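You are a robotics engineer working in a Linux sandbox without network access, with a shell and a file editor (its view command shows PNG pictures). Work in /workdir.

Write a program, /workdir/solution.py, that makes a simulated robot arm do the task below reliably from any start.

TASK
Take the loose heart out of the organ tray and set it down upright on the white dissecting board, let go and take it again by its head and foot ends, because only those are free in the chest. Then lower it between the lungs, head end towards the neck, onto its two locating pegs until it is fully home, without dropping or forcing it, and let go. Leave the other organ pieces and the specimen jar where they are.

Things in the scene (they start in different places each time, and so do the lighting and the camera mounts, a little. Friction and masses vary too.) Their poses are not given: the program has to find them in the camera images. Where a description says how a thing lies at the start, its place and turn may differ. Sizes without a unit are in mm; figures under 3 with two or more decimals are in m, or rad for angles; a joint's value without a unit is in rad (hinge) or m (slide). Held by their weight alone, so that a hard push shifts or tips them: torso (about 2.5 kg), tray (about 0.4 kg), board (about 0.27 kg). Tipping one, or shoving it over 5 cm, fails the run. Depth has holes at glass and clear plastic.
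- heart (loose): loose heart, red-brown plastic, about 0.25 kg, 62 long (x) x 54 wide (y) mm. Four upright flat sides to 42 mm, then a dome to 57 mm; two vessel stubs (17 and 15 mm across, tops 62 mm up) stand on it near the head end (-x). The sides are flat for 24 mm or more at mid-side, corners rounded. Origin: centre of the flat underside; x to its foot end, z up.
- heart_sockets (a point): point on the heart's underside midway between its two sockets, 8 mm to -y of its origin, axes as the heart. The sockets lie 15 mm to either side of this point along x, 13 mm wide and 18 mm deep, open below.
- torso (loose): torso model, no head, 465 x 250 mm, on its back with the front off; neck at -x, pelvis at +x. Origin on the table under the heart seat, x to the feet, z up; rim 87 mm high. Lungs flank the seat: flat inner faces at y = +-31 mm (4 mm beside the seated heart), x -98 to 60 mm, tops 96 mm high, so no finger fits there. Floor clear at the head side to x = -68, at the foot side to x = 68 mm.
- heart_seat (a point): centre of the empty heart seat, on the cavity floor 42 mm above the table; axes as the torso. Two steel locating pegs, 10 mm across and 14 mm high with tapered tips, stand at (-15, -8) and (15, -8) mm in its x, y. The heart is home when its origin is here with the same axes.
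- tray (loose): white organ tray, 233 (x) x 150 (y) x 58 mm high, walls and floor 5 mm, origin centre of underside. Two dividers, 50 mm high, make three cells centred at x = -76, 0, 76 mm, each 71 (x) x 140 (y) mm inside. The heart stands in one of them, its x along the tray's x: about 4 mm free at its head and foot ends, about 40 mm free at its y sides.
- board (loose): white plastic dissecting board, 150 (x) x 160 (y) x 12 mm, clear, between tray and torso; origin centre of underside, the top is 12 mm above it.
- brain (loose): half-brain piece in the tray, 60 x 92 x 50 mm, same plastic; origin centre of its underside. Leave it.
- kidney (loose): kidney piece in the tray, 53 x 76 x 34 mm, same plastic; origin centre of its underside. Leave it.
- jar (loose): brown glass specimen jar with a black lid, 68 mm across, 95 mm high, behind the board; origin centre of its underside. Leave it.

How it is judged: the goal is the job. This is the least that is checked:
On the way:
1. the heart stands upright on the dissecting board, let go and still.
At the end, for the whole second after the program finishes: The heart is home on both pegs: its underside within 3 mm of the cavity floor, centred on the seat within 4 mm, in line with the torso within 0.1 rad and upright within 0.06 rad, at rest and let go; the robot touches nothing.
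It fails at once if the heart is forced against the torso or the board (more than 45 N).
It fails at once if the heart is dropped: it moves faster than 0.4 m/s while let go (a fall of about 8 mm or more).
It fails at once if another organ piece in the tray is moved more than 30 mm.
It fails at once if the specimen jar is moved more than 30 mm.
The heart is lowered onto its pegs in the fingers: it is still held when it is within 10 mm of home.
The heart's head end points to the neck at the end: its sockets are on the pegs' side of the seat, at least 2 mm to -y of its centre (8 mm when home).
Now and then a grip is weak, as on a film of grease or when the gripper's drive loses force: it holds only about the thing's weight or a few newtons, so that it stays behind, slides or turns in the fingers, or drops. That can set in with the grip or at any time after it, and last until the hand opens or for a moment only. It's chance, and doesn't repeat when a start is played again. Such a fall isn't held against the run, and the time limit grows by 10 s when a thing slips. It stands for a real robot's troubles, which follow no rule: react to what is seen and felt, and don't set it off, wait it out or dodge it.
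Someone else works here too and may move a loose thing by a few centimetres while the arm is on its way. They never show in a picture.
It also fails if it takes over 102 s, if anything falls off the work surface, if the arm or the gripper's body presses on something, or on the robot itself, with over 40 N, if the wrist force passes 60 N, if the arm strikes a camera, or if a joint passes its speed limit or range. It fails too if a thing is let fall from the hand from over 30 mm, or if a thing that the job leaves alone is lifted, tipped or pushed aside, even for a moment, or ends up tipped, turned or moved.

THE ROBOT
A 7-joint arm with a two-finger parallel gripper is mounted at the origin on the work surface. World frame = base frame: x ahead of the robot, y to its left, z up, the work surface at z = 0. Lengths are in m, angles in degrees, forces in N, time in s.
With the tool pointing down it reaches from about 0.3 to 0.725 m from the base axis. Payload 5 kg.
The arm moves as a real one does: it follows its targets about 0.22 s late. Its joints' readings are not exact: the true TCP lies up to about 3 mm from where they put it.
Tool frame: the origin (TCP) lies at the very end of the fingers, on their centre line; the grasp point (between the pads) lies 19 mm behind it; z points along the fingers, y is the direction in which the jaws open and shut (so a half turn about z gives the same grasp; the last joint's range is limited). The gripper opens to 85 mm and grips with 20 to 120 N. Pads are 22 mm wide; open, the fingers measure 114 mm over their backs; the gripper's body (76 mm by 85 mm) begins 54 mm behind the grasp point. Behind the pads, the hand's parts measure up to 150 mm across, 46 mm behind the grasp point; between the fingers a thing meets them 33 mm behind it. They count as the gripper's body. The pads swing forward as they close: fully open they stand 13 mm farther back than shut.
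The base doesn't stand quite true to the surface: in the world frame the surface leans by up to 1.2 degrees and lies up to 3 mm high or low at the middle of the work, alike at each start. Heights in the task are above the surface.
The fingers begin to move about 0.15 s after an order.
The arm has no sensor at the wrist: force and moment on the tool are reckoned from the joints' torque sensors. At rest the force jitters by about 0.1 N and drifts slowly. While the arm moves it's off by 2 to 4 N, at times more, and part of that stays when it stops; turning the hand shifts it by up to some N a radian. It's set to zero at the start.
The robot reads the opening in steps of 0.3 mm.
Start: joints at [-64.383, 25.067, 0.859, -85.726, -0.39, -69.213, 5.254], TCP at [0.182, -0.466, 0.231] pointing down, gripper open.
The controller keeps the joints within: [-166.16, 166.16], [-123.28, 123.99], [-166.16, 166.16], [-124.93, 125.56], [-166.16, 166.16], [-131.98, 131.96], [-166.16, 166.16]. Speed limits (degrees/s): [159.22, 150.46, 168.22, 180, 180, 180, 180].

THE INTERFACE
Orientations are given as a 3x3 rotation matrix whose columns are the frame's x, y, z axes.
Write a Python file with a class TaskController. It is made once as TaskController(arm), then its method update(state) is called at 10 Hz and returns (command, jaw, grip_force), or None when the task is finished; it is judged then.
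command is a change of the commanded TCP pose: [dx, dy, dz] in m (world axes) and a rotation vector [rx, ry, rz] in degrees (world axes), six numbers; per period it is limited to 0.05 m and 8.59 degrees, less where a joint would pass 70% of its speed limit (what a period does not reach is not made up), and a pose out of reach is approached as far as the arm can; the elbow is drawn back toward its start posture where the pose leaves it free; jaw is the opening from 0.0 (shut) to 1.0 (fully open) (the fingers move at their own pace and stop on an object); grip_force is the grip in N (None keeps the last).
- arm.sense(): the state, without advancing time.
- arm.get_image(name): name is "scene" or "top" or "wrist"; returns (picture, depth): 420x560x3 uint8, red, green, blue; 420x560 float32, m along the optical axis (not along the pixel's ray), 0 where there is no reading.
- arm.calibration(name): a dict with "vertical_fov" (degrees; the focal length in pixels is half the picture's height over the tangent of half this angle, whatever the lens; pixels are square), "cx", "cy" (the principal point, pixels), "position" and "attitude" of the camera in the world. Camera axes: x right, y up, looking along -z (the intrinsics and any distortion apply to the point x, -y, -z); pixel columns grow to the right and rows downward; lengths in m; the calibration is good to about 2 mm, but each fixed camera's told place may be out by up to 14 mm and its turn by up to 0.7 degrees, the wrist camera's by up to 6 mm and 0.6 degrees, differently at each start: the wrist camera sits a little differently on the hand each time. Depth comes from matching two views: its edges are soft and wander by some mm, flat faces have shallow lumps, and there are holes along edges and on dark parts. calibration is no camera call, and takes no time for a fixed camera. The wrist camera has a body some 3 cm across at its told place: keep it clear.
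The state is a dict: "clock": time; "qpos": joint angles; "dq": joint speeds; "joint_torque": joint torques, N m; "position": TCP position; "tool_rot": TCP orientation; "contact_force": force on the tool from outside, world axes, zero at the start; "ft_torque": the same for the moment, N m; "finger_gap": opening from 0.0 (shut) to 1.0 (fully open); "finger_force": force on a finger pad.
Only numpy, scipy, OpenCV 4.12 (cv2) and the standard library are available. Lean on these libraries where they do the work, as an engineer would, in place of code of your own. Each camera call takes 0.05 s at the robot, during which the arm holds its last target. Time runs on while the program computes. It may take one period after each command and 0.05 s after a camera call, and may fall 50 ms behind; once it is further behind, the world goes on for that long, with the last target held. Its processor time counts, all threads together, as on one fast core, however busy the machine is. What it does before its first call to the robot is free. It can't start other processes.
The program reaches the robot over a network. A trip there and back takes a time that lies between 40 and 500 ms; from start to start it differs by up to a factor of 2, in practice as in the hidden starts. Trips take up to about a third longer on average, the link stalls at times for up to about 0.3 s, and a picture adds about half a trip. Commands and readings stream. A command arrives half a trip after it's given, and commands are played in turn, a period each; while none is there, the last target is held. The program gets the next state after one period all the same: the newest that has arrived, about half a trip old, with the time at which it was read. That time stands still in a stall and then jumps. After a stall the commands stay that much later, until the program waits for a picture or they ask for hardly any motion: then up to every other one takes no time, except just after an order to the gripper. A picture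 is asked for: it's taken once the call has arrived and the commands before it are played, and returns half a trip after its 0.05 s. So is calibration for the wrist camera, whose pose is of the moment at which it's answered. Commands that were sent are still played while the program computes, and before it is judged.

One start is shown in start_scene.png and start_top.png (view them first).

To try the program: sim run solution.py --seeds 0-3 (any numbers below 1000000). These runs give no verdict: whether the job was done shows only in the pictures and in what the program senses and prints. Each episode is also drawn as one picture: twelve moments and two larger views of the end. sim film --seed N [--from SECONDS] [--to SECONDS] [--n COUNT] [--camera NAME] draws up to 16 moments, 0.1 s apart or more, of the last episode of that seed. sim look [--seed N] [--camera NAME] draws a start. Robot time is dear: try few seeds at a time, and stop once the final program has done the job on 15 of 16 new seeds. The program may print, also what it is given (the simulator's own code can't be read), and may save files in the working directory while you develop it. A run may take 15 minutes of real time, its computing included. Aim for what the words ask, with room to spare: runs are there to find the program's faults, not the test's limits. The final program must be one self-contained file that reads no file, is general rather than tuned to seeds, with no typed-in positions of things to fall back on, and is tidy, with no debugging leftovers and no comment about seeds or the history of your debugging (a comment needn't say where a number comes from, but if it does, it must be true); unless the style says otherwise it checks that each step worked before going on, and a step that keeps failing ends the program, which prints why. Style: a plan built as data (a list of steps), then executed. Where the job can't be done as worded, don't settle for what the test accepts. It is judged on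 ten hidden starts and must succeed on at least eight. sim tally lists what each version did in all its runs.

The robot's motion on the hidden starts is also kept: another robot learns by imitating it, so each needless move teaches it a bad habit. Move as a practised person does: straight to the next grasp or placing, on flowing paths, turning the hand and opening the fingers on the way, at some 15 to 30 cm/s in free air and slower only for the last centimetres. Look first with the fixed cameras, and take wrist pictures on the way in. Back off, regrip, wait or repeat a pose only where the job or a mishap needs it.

View /workdir/start_scene.png

View /workdir/start_top.png

```bash
cd /workdir; ls -la; sim --help; sim run --help; sim look --help; sim film --help; python3 -V; nproc
```

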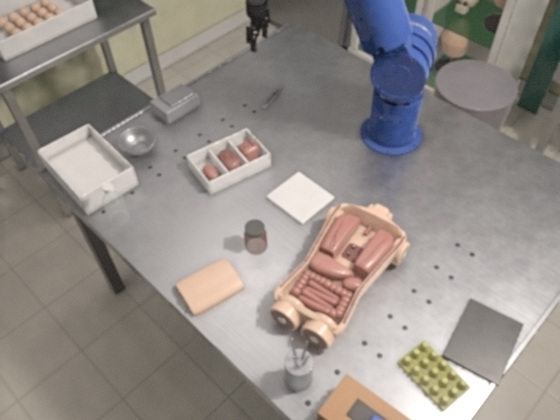

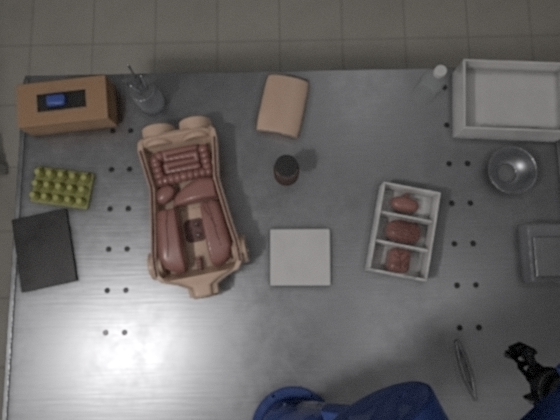

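```text
total 588
drwxr-xr-x  3 agent agent   4096 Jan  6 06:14 .
drwxr-xr-x 23 root  root    4096 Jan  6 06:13 ..
drwxr-xr-x  2 agent agent   4096 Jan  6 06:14 pics
-rw-r--r--  1 agent agent 300084 Jan  1  1970 start_scene.png
-rw-r--r--  1 agent agent 284646 Jan  1  1970 start_top.png
usage: sim [-h] {run,look,film,tally} ...

positional arguments:
  {run,look,film,tally}

options:
  -h, --help            show this help message and exit
usage: sim run [-h] [--seeds SEEDS] [--film] program

positional arguments:
  program

options:
  -h, --help     show this help message and exit
  --seeds SEEDS
  --film
usage: sim look [-h] [--seed SEED] [--camera CAMERA]

options:
  -h, --help       show this help message and exit
  --seed SEED
  --camera CAMERA
usage: sim film [-h] [--seed SEED] [--from START] [--to STOP] [--n N]
                [--camera CAMERA]

options:
  -h, --help       show this help message and exit
  --seed SEED
  --from START
  --to STOP
  --n N
  --camera CAMERA
Python 3.13.15
4
```

```bash
cd /workdir; mkdir -p d; cat > cap.py <<'E'
import numpy as np, pickle, time, os
class TaskController:
    def __init__(s, arm):
        s.arm=arm
    def update(s, st):
        d={'st':st}
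        for n in ('top','scene','wrist'):
            t=s.arm.sense()['clock']
            d[n]=s.arm.get_image(n)+(s.arm.calibration(n),)
            print(n,t,s.arm.sense()['clock'],d[n][2])
        print(st)
        k=len(os.listdir('/workdir/d'))
        pickle.dump(d,open('/workdir/d/c%d_%d.pkl'%(k,os.getpid()),'wb'))
        return None
E
sim run cap.py --seeds 0-3; ls d pics
```

```text
seed 0: ran (2.57 s, 0.31 s of it while the program computed)
  peaks (forces smoothed over 0.04 s; joint_speed as a share of its limit): {'wrist_N': 0.03, 'joint_speed': 0.0}
  printed:
    top 0.0 0.5083 {'vertical_fov': 49.77995420228022, 'cx': 282.9779560337658, 'cy': 217.983332433533, 'position': array([ 0.37881805, -0.00526838,  1.18820969]), 'attitude': array([[-1.30185490e-02,  9.87501542e-01, -1.57070754e-01],
           [-9.99914978e-01, -1.27400526e-02,  2.77976993e-03],
           [ 7.43937419e-04,  1.57093589e-01,  9.87583440e-01]])}
    scene 0.5083 0.7583 {'vertical_fov': 42.011963295874104, 'cx': 285.105826211439, 'cy': 216.78542316730704, 'position': array([1.25129023, 0.73882551, 1.36232014]), 'attitude': array([[-0.71308757, -0.55009981,  0.43462204],
           [ 0.70105588, -0.56408545,  0.43626627],
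           [ 0.00517398,  0.61579039,  0.78789303]])}
    wrist 0.7583 1.1833 {'vertical_fov': 60.28858336450037, 'cx': 275.77042437052864, 'cy': 201.65631944584044, 'position': array([ 0.19561964, -0.54614163,  0.37300494]), 'attitude': array([[-9.31665212e-01,  3.45037084e-01,  1.13795182e-01],
           [-3.63317831e-01, -8.84533891e-01, -2.92574689e-01],
           [-2.93421992e-04, -3.13925478e-01,  9.49447580e-01]])}
    {'clock': 0.0, 'qpos': array([-64.38290031,  25.10347576,   0.86473426, -85.76086872,
            -0.38467042, -69.21339538,   5.25420431]), 'dq': array([-0.19646454, -0.08509739, -0.15994985, -0.01151277,  0.09106963,
            0.26376332,  0.02323724]), 'joint_torque': array([-5.27174351e-01, -7.11855999e+01, -3.68852362e+00,  2.60077632e+01,
           -1.13338293e+00, -2.87921054e-02,  2.16704688e-02]), 'position': array([ 0.18155749, -0.46546723,  0.23077481]), 'tool_rot': array([[ 3.63405156e-01, -9.31631083e-01, -4.67564183e-04],
           [-9.31630277e-01, -3.63405456e-01,  1.22546422e-03],
           [-1.31159594e-03, -9.74306811e-06, -9.99999140e-01]]), 'contact_force': array([0., 0., 0.]), 'ft_torque': array([-0.00238613, -0.00154344, -0.00358911]), 'finger_force': 0.0, 'finger_gap': 1.001592505854801}
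seed 1: ran (2.88 s, 0.28 s of it while the program computed)
  peaks (forces smoothed over 0.04 s; joint_speed as a share of its limit): {'wrist_N': 0.03, 'joint_speed': 0.0}
  printed:
    top 0.0 0.5333 {'vertical_fov': 49.77995420228022, 'cx': 282.9779560337658, 'cy': 217.983332433533, 'position': array([0.35124026, 0.00831946, 1.20258576]), 'attitude': array([[-0.01956394,  0.98584358, -0.16652236],
           [-0.99976167, -0.02090372, -0.00629657],
           [-0.00968838,  0.16635949,  0.98601757]])}
    scene 0.5333 0.9083 {'vertical_fov': 42.011963295874104, 'cx': 285.105826211439, 'cy': 216.78542316730704, 'position': array([1.25810624, 0.719763  , 1.31635768]), 'attitude': array([[-0.70124356, -0.56296587,  0.4374093 ],
           [ 0.71292038, -0.55252593,  0.43180971],
           [-0.00141415,  0.61464179,  0.78880509]])}
    wrist 0.9083 1.4667 {'vertical_fov': 60.28858336450037, 'cx': 275.77042437052864, 'cy': 201.65631944584044, 'position': array([ 0.19562125, -0.54614127,  0.37300597]), 'attitude': array([[-9.31665268e-01,  3.45036924e-01,  1.13795211e-01],
           [-3.63317689e-01, -8.84533958e-01, -2.92574664e-01],
           [-2.93333656e-04, -3.13925466e-01,  9.49447585e-01]])}
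    {'clock': 0.0, 'qpos': array([-64.38278603,  25.10358049,   0.86457489, -85.76098247,
            -0.38463814, -69.21309312,   5.25397844]), 'dq': array([-0.1684026 , -0.01383012,  0.20617265,  0.15450029,  0.11515818,
            0.11809995,  0.0782157 ]), 'joint_torque': array([-5.24007242e-01, -7.11620336e+01, -3.67719444e+00,  2.60358163e+01,
           -1.11239037e+00, -1.97409953e-02,  2.13014839e-02]), 'position': array([ 0.18155754, -0.46546773,  0.23077339]), 'tool_rot': array([[ 3.63408164e-01, -9.31629909e-01, -4.67472385e-04],
           [-9.31629105e-01, -3.63408465e-01,  1.22389629e-03],
           [-1.31010181e-03, -9.26302309e-06, -9.99999142e-01]]), 'contact_force': array([0., 0., 0.]), 'ft_torque': array([ 0.00354177, -0.00810342,  0.00239748]), 'finger_force': 0.0, 'finger_gap': 1.001592505854801}
seed 2: ran (2.57 s, 0.4 s of it while the program computed)
  peaks (forces smoothed over 0.04 s; joint_speed as a share of its limit): {'wrist_N': 0.03, 'joint_speed': 0.0}
  printed:
    top 0.0 0.6417 {'vertical_fov': 49.77995420228022, 'cx': 282.9779560337658, 'cy': 217.983332433533, 'position': array([0.36950744, 0.02144441, 1.2170614 ]), 'attitude': array([[ 0.01285556,  0.98617089, -0.16523228],
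           [-0.99960794,  0.01678553,  0.02241015],
           [ 0.02487375,  0.16487941,  0.98600004]])}
    scene 0.6417 0.8667 {'vertical_fov': 42.011963295874104, 'cx': 285.105826211439, 'cy': 216.78542316730704, 'position': array([1.2683043 , 0.75143521, 1.34036772]), 'attitude': array([[-0.70408021, -0.56539493,  0.4296506 ],
           [ 0.70985823, -0.54393764,  0.44747417],
           [-0.01929649,  0.62004872,  0.78432597]])}
    wrist 0.8667 1.2083 {'vertical_fov': 60.28858336450037, 'cx': 275.77042437052864, 'cy': 201.65631944584044, 'position': array([ 0.19562016, -0.54613945,  0.37300837]), 'attitude': array([[-9.31665323e-01,  3.45036806e-01,  1.13795113e-01],
           [-3.63317546e-01, -8.84534028e-01, -2.92574630e-01],
           [-2.93365717e-04, -3.13925399e-01,  9.49447607e-01]])}
    {'clock': 0.0, 'qpos': array([-64.38263222,  25.1035844 ,   0.86464839, -85.76087938,
            -0.38476247, -69.21300144,   5.25405459]), 'dq': array([ 0.11506138,  0.06273589,  0.11398136, -0.15141431,  0.09146868,
            0.02018342,  0.0188962 ]), 'joint_torque': array([-5.27599496e-01, -7.11836648e+01, -3.71241614e+00,  2.60075062e+01,
           -1.12692669e+00, -2.71926942e-02, -3.82021006e-03]), 'position': array([ 0.18155944, -0.46546876,  0.23077398]), 'tool_rot': array([[ 3.63411218e-01, -9.31628718e-01, -4.67315909e-04],
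           [-9.31627919e-01, -3.63411519e-01,  1.22024187e-03],
           [-1.30664035e-03, -8.08503703e-06, -9.99999146e-01]]), 'contact_force': array([0., 0., 0.]), 'ft_torque': array([ 0.00089198,  0.00465354, -0.00253449]), 'finger_force': 0.0, 'finger_gap': 1.001592505854801}
seed 3: ran (2.68 s, 0.23 s of it while the program computed)
  peaks (forces smoothed over 0.04 s; joint_speed as a share of its limit): {'wrist_N': 0.03, 'joint_speed': 0.0}
  printed:
    top 0.0 0.45 {'vertical_fov': 49.77995420228022, 'cx': 282.9779560337658, 'cy': 217.983332433533, 'position': array([0.3816149 , 0.00514441, 1.21642672]), 'attitude': array([[ 0.02360436,  0.99100977, -0.13169078],
           [-0.99971701,  0.02300938, -0.0060381 ],
           [-0.0029537 ,  0.13179604,  0.99127246]])}
    scene 0.45 0.775 {'vertical_fov': 42.011963295874104, 'cx': 285.105826211439, 'cy': 216.78542316730704, 'position': array([1.27010846, 0.73780063, 1.34223961]), 'attitude': array([[-0.70919229, -0.56007303,  0.42821081],
           [ 0.70481167, -0.5486387 ,  0.44970667],
           [-0.01693556,  0.62073648,  0.78383634]])}
    wrist 0.775 1.2833 {'vertical_fov': 60.28858336450037, 'cx': 275.77042437052864, 'cy': 201.65631944584044, 'position': array([ 0.19561968, -0.54614131,  0.37300546]), 'attitude': array([[-9.31665251e-01,  3.45036935e-01,  1.13795313e-01],
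           [-3.63317731e-01, -8.84533913e-01, -2.92574748e-01],
           [-2.93281105e-04, -3.13925581e-01,  9.49447547e-01]])}
    {'clock': 0.0, 'qpos': array([-64.38274305,  25.10356384,   0.86453425, -85.76089237,
            -0.38448434, -69.21315333,   5.25409063]), 'dq': array([ 0.01489193,  0.10060975, -0.03889149, -0.10673382, -0.00150335,
           -0.14432609, -0.0061291 ]), 'joint_torque': array([-5.03673559e-01, -7.11736011e+01, -3.70011243e+00,  2.59859842e+01,
           -1.12753937e+00, -1.35142226e-02,  2.62198714e-02]), 'position': array([ 0.18155849, -0.46546758,  0.23077393]), 'tool_rot': array([[ 3.63405544e-01, -9.31630932e-01, -4.65143293e-04],
           [-9.31630128e-01, -3.63405841e-01,  1.22415693e-03],
           [-1.30949825e-03, -1.15239094e-05, -9.99999143e-01]]), 'contact_force': array([0., 0., 0.]), 'ft_torque': array([-0.0023572 , -0.00327694, -0.00501101]), 'finger_force': 0.0, 'finger_gap': 1.001592505854801}
4 run
d:
c0_927.pkl
c1_936.pkl
c2_938.pkl
c3_929.pkl

pics:
```

```bash
cd /workdir; ls pics .; cat > v.py <<'E'
import pickle,glob,numpy as np,cv2
def cloud(dep,c):
    f=210/np.tan(np.radians(c['vertical_fov']/2))
    v,u=np.mgrid[:420,:560]
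    P=np.stack([(u-c['cx'])/f*dep,-(v-c['cy'])/f*dep,-dep],-1)
    return P@c['attitude'].T+c['position']
if __name__=='__main__':
  rows=[]
  for fn in sorted(glob.glob('d/c*.pkl')):
    d=pickle.load(open(fn,'rb'))
    im,dep,c=d['top']; P=cloud(dep,c)
    z=cv2.applyColorMap(np.clip((P[...,2]+.02)/.13*255,0,255).astype('u1'),cv2.COLORMAP_TURBO); z[dep==0]=0
    r=np.hstack([im[90:330,100:480,::-1],z[90:330,100:480]])
    rows.append(cv2.resize(r,None,fx=2,fy=2,interpolation=cv2.INTER_CUBIC))
  cv2.imwrite('a.png',np.vstack(rows))
  cv2.imwrite('b.png',np.hstack([d['wrist'][0][...,::-1],d['scene'][0][...,::-1]]))
  st=d['st'];c=d['wrist'][2]
  print(st['tool_rot'].T@(c['position']-st['position']),st['tool_rot'].T@c['attitude'])
E
python3 v.py
```

View /workdir/a.png

View /workdir/b.png

```text
.:
cap.py
d
pics
start_scene.png
start_top.png

pics:
[ 0.08008235  0.01621396 -0.14233776] [[-9.70466400e-05  9.49858089e-01  3.12681308e-01]
 [ 9.99999955e-01  3.31712358e-06  3.00292459e-04]
 [ 2.84198019e-04  3.12681323e-01 -9.49858047e-01]]
```

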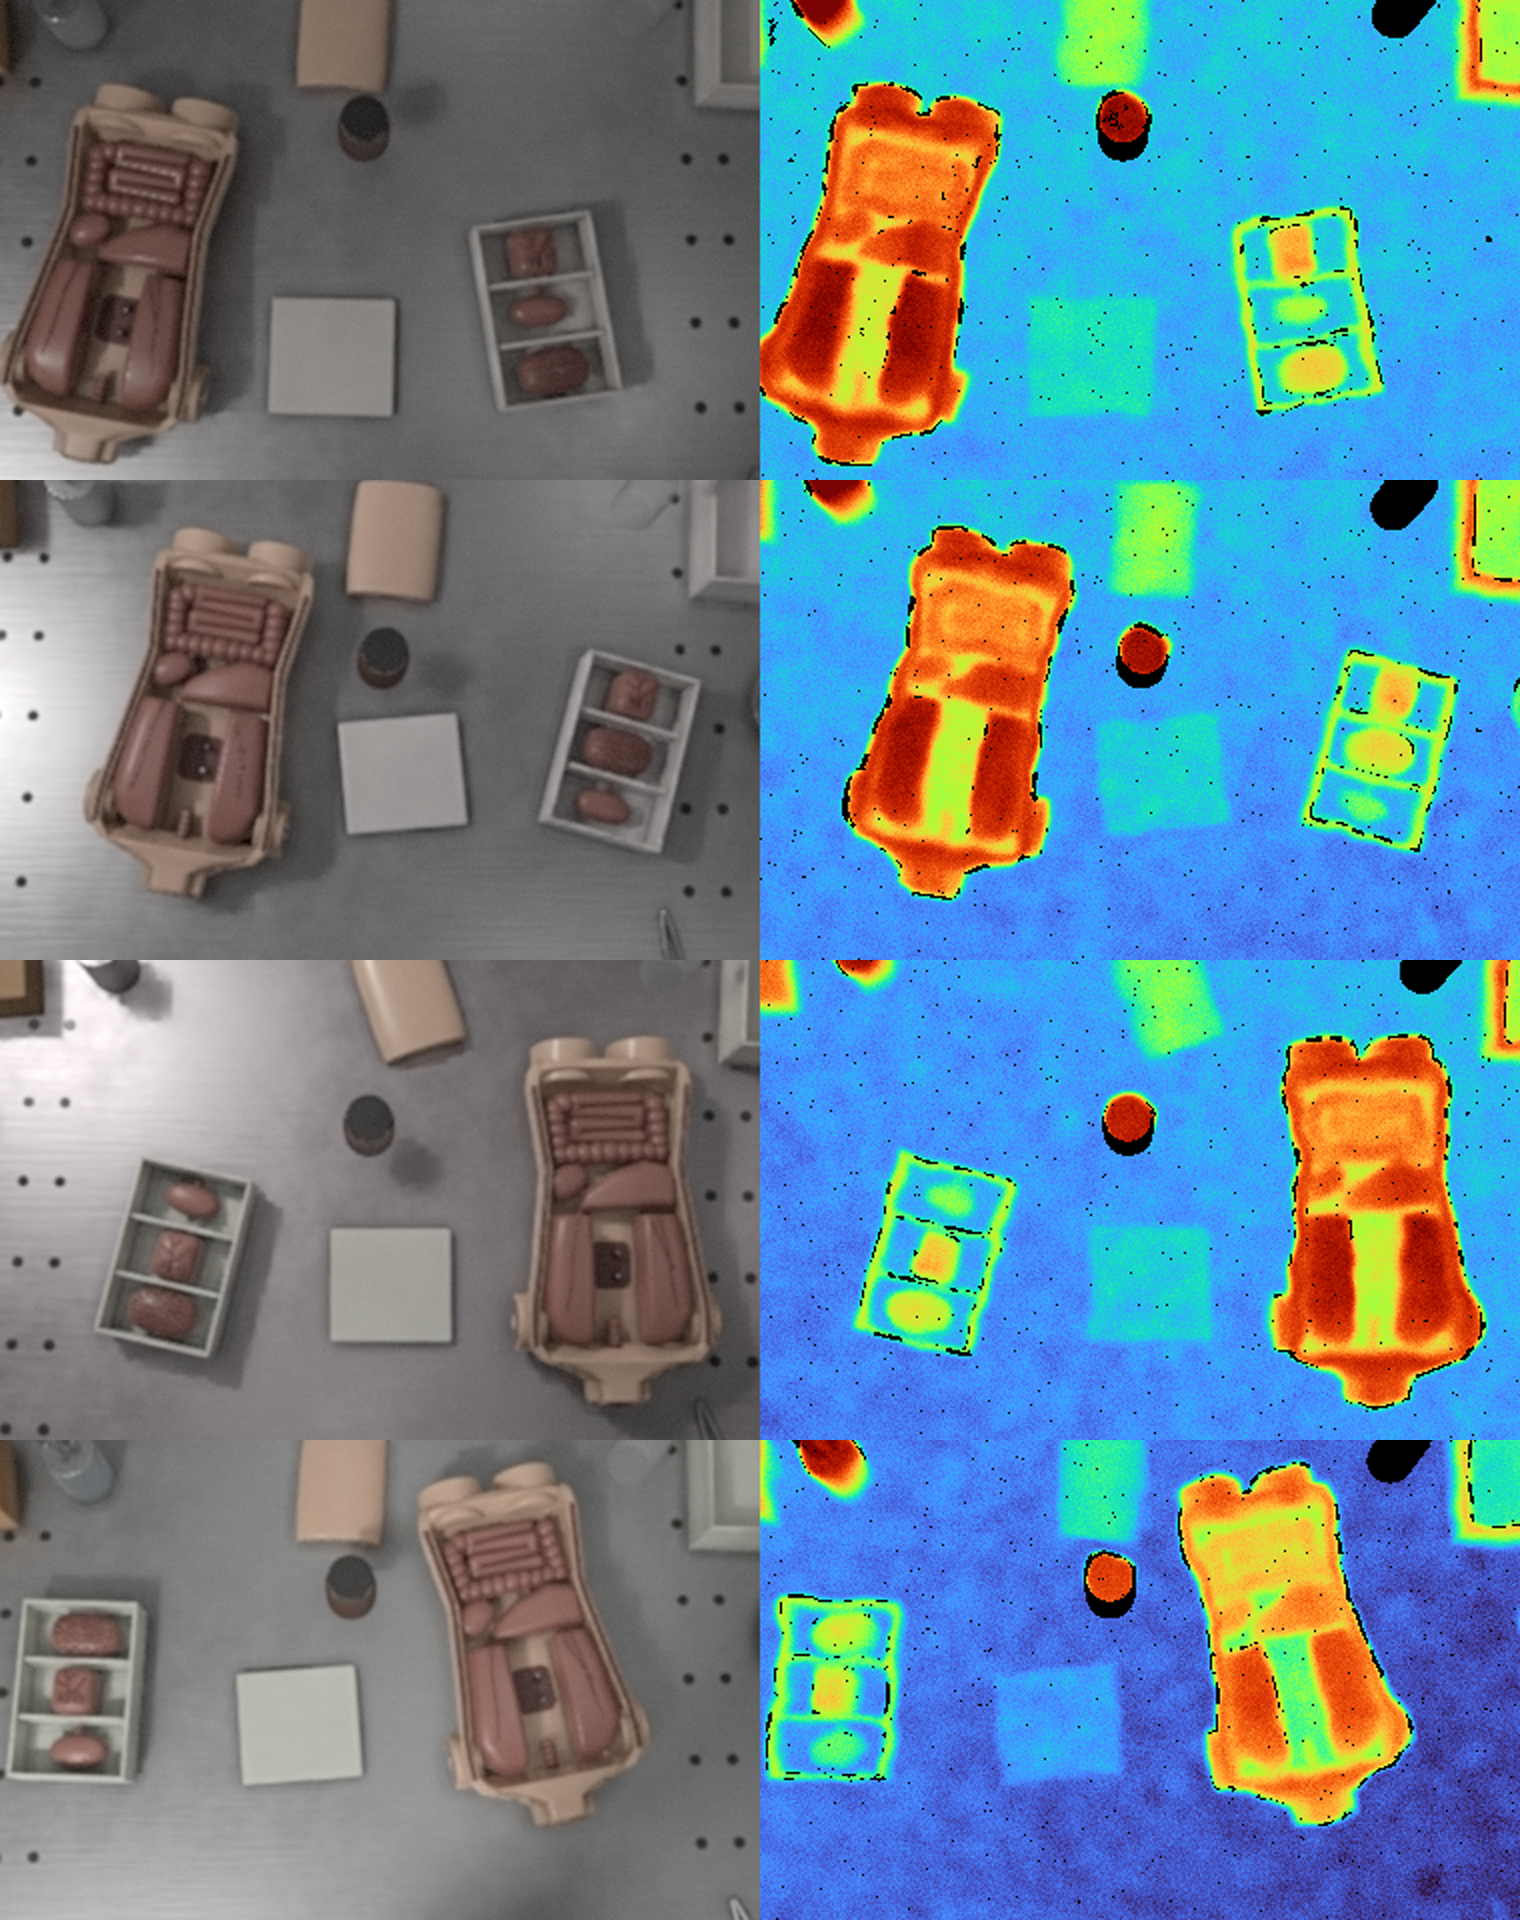

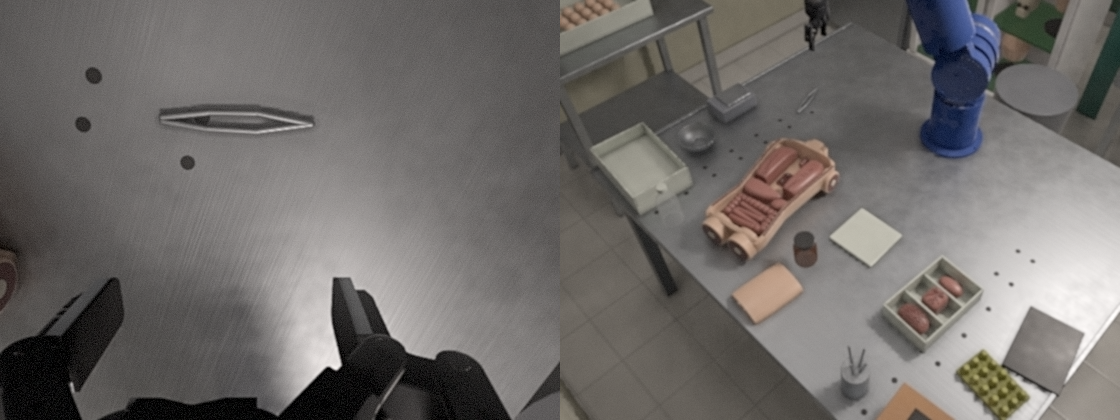

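```bash
cd /workdir; cat > co.py <<'E'
import numpy as np, cv2
from scipy import ndimage
def rot2(a): return np.array([[np.cos(a),-np.sin(a)],[np.sin(a),np.cos(a)]])
def cloud(dep,c):
    f=210/np.tan(np.radians(c['vertical_fov']/2))
    v,u=np.mgrid[:420,:560]
    P=np.stack([(u-c['cx'])/f*dep,-(v-c['cy'])/f*dep,-dep],-1)
    return P@c['attitude'].T+c['position']
def plane(P):
    A=np.c_[P[:,:2],np.ones(len(P))]; z=P[:,2]
    k=np.abs(z-np.median(z))<.02
    for t in (.012,.007,.004,.004):
        w=np.linalg.lstsq(A[k],z[k],rcond=None)[0]; k=np.abs(z-A@w)<t
    return w
def coarse(im,dep,c):
    P=cloud(dep,c); ok=(dep>0)&(P[...,0]>.2)&(P[...,0]<.9)&(abs(P[...,1])<.6)&(abs(P[...,2])<.16)
    w=plane(P[ok][::7]); H=P[...,2]-P[...,:2]@w[:2]-w[2]
    lab,n=ndimage.label(ndimage.binary_closing(ok&(H>.025),iterations=2))
    out={'plane':w}
    for i in range(1,n+1):
        m=ndimage.binary_fill_holes(lab==i)
        if m.sum()<1000: continue
        k=m&ok&(H>.035)
        if k.sum()<100: continue
        (cx,cy),(a,b),ang=cv2.minAreaRect(P[k][:,:2].astype('f4'))
        if a<b:a,b,ang=b,a,ang+90
        ang=(ang+90)%180-90; ctr=np.array([cx,cy]); R=rot2(np.radians(ang))
        L=(P[...,:2]-ctr)@R
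        if abs(a-.233)<.025 and abs(b-.15)<.025:
            s=[np.percentile(H[m&ok&(abs(L[...,0]-x)<.022)&(abs(L[...,1])<.055)],95) for x in(-.076,0,.076)]
            x=(-.076,0,.076)[int(np.argmax(s))]
            q=m&ok&(abs(L[...,0]-x)<.025)&(abs(L[...,1])<.06)&(H>.045)
            out['heart']=(ctr+R@[x,np.median(L[q][:,1])],ang,s)
        if abs(a-.465)<.04 and abs(b-.25)<.04: out['torso']=(ctr,ang,a,b)
    Hs=cv2.medianBlur(H.astype('f4'),5)
    lab,n=ndimage.label(ndimage.binary_opening(ok&(Hs>.006)&(Hs<.02),iterations=1))
    for i in range(1,n+1):
        k=lab==i
        if k.sum()<1500: continue
        (cx,cy),(a,b),ang=cv2.minAreaRect(P[k][:,:2].astype('f4'))
        if abs(a-.155)<.025 and abs(b-.155)<.025: out['board']=(np.array([cx,cy]),a,b)
    return out
if __name__=='__main__':
    import pickle,glob
    for fn in sorted(glob.glob('d/c*.pkl')):
        print(coarse(*pickle.load(open(fn,'rb'))['top']))
E
python3 co.py
cat co.py | sed '/^if __name__/,$d' > ex.py; cat >> ex.py <<'E'
import pickle,os
from scipy.spatial.transform import Rotation as Ro
def Rt(y):
    y=np.radians(y); return np.array([[np.cos(y),np.sin(y),0],[np.sin(y),-np.cos(y),0],[0,0,-1]])
class TaskController:
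    def __init__(s,arm): s.arm=arm; s.g=s.run(); s.log=[]; s.pics=[]; s.jaw=1.
    def update(s,st):
        s.st=st
        c=next(s.g,None)
        if c is None:
            pickle.dump((s.log,s.pics),open('/workdir/d/e%d.pkl'%os.getpid(),'wb')); return None
        s.log.append((st,s.p.copy(),s.R.copy())); return c,s.jaw,None
    def move(s,p,y,v=.2):
        p0=s.p.copy();R0=s.R.copy(); rv=Ro.from_matrix(Rt(y)@R0.T).as_rotvec()
        n=int(max(np.linalg.norm(p-p0)/v,np.degrees(np.linalg.norm(rv))/50,.6)*10)+1
        a0=0
        for i in range(1,n+1):
            a=.5-.5*np.cos(np.pi*i/n); s.p=p0+(p-p0)*a; s.R=Ro.from_rotvec(rv*a).as_matrix()@R0
            yield np.r_[(p-p0)*(a-a0),np.degrees(rv)*(a-a0)]; a0=a
    def pic(s,tag,w=8):
        for i in range(w): yield np.zeros(6)
        s0=s.arm.sense(); im,d=s.arm.get_image('wrist'); s1=s.arm.sense()
        s.pics.append((tag,im,d,s.arm.calibration('wrist'),s1))
        print(tag,s0['clock'],s1['clock'],(s1['position']-s.p)*1e3,s1['qpos'].round(0),s1['contact_force'].round(1))
    def run(s):
        s.p=s.st['position'].copy(); s.R=s.st['tool_rot'].copy()
        o=coarse(*s.arm.get_image('top'),s.arm.calibration('top')); print(o)
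        h,a,_=o['heart']
        yield from s.move(np.r_[h-rot2(np.radians(a))@[.04,0],.15],a); yield from s.pic('h1')
        yield from s.move(np.r_[h,.09],a); yield from s.pic('h2')
        yield from s.move(np.r_[h,.14],a)
        yield from s.move(np.r_[o['board'][0],.12],0); yield from s.pic('b')
        c,a,_,_=o['torso']; seat=c-rot2(np.radians(a))@[.06,0]; y=a+90*np.sign(c[1])
        s.jaw=.73
        yield from s.move(np.r_[seat-rot2(np.radians(y))@[.08,0],.14],y); yield from s.pic('t1')
        yield from s.move(np.r_[seat,.125],y); yield from s.pic('t2')
        s.jaw=0
        yield from s.pic('shut',12)
E
sim run ex.py --seeds 1-2; ls d pics
```

```text
{'plane': array([0.01015527, 0.00241398, 0.00599908]), 'torso': (array([0.54548353, 0.30187619]), -11.852516174316406, 0.4861784279346466, 0.26835834980010986), 'heart': (array([ 0.56791441, -0.21579437]), 6.6459574699401855, [np.float64(0.054053925887562124), np.float64(0.035912276178561436), np.float64(0.06183963285595814)]), 'board': (array([0.44005787, 0.03728772]), 0.1664438396692276, 0.15695926547050476)}
{'plane': array([ 0.01715392,  0.00232427, -0.00276606]), 'torso': (array([0.60020101, 0.21119994]), -4.874351501464844, 0.4876902103424072, 0.257520467042923), 'heart': (array([ 0.62922014, -0.35582863]), -16.39873504638672, [np.float64(0.0337083975016063), np.float64(0.05616076392111349), np.float64(0.06376384364177269)]), 'board': (array([ 0.52248639, -0.05279127]), 0.15613976120948792, 0.17125871777534485)}
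{'plane': array([ 0.01010511, -0.00800171,  0.00037734]), 'torso': (array([ 0.54606038, -0.3045578 ]), 3.159993886947632, 0.4829845130443573, 0.27249675989151), 'heart': (array([0.4810181 , 0.25450291]), -13.102775573730469, [np.float64(0.05630198117545416), np.float64(0.06626758970489745), np.float64(0.037297888029471336)]), 'board': (array([ 0.45309407, -0.02111887]), 0.15715272724628448, 0.1669098287820816)}
{'plane': array([ 0.01009464,  0.01077991, -0.01029584]), 'torso': (array([ 0.61985326, -0.20154163]), 8.15455436706543, 0.4871560037136078, 0.2694569528102875), 'heart': (array([0.57019303, 0.39382292]), -1.2768020629882812, [np.float64(0.037560536507099014), np.float64(0.06205393158955367), np.float64(0.05628783722949166)]), 'board': (array([0.52206039, 0.10884251]), 0.1505727469921112, 0.16596762835979462)}
seed 1: ran (21.04 s, 0.68 s of it while the program computed)
  peaks (forces smoothed over 0.04 s; joint_speed as a share of its limit): {'wrist_N': 0.98, 'joint_speed': 0.24}
  printed:
    {'plane': array([ 0.01009464,  0.01077991, -0.01029584]), 'torso': (array([ 0.61985326, -0.20154163]), 8.15455436706543, 0.4871560037136078, 0.2694569528102875), 'heart': (array([0.57019303, 0.39382292]), -1.2768020629882812, [np.float64(0.037560536507099014), np.float64(0.06205393158955367), np.float64(0.05628783722949166)]), 'board': (array([0.52206039, 0.10884251]), 0.1505727469921112, 0.16596762835979462)}
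    h1 6.4167 6.8083 [ 0.21131816 -0.50409215  0.54029773] [ 31.  47.  21. -61. -15. -75.  50.] [0.7 7.8 0.6]
    h2 8.5167 8.8917 [ 0.28099519 -0.51653342  0.64273107] [ 31.  55.  18. -53. -15. -73.  47.] [2.7 6.3 1.9]
    b 12.0917 12.4583 [-0.03639586 -2.197756    0.89100141] [ 14.  35.   4. -89.  -3. -56.  18.] [ 2.9  6.4 -0.2]
    t1 15.1917 15.5333 [-0.17103982 -0.12378382  0.7675013 ] [ -5.  41.  -7. -77.   5. -63.  69.] [-0.3  0.2 -0.9]
    t2 17.2583 17.6333 [ 0.07684837 -0.19381966 -0.71111418] [-16.  44.  -0. -72.  -0. -64.  65.] [-1.7  1.2  0.5]
    shut 19.05 19.425 [ 0.05707161 -0.28711113  0.52305518] [-18.  43.   2. -73.  -2. -64.  67.] [-1.7  0.2  0.7]
seed 2: ran (17.57 s, 0.65 s of it while the program computed)
  peaks (forces smoothed over 0.04 s; joint_speed as a share of its limit): {'wrist_N': 1.03, 'joint_speed': 0.29}; upsets: ['board was moved 19 mm at 8.0 s']
  printed:
    {'plane': array([ 0.01715392,  0.00232427, -0.00276606]), 'torso': (array([0.60020101, 0.21119994]), -4.874351501464844, 0.4876902103424072, 0.257520467042923), 'heart': (array([ 0.62922014, -0.35582863]), -16.39873504638672, [np.float64(0.0337083975016063), np.float64(0.05616076392111349), np.float64(0.06376384364177269)]), 'board': (array([ 0.52248639, -0.05279127]), 0.15613976120948792, 0.17125871777534485)}
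    h1 3.8917 4.1417 [ 0.20139277 -0.33508962  0.55268449] [-35.  51.  20. -52. -15. -79.  -3.] [ 1.8 -0.2  1.9]
    h2 5.7583 6.0 [ 0.45098777 -0.13018015  0.55707565] [-33.  61.  20. -41. -18. -80.  -3.] [-0.5  1.2  1.9]
    b 9.3167 9.5583 [-1.62813212 -0.40049236  1.26259549] [ -5.  34.   6. -92.  -4. -55.   2.] [ 0.8 -0.9 -0.7]
    t1 12.3833 12.6417 [ 0.17281351 -0.440388    0.509054  ] [  8.  33.  16. -88. -10. -60. -58.] [-1.4  1.   0.4]
    t2 14.2417 14.5 [ 0.19400352 -0.58981876  0.56800203] [ 19.  39.  12. -81.  -8. -61. -53.] [-1.2  1.6 -1.5]
    shut 15.8417 16.075 [ 0.08665721 -0.36396703  0.51964013] [ 20.  39.   9. -80.  -7. -61. -54.] [-1.5  2.4 -1.4]
seed 1 drawn, picture: /workdir/pics/film_6_1.png
seed 2 drawn, picture: /workdir/pics/film_6_2.png
2 run
d:
c0_927.pkl
c1_936.pkl
c2_938.pkl
c3_929.pkl
e1545.pkl
e1548.pkl

pics:
film_6_1.png
film_6_2.png
```

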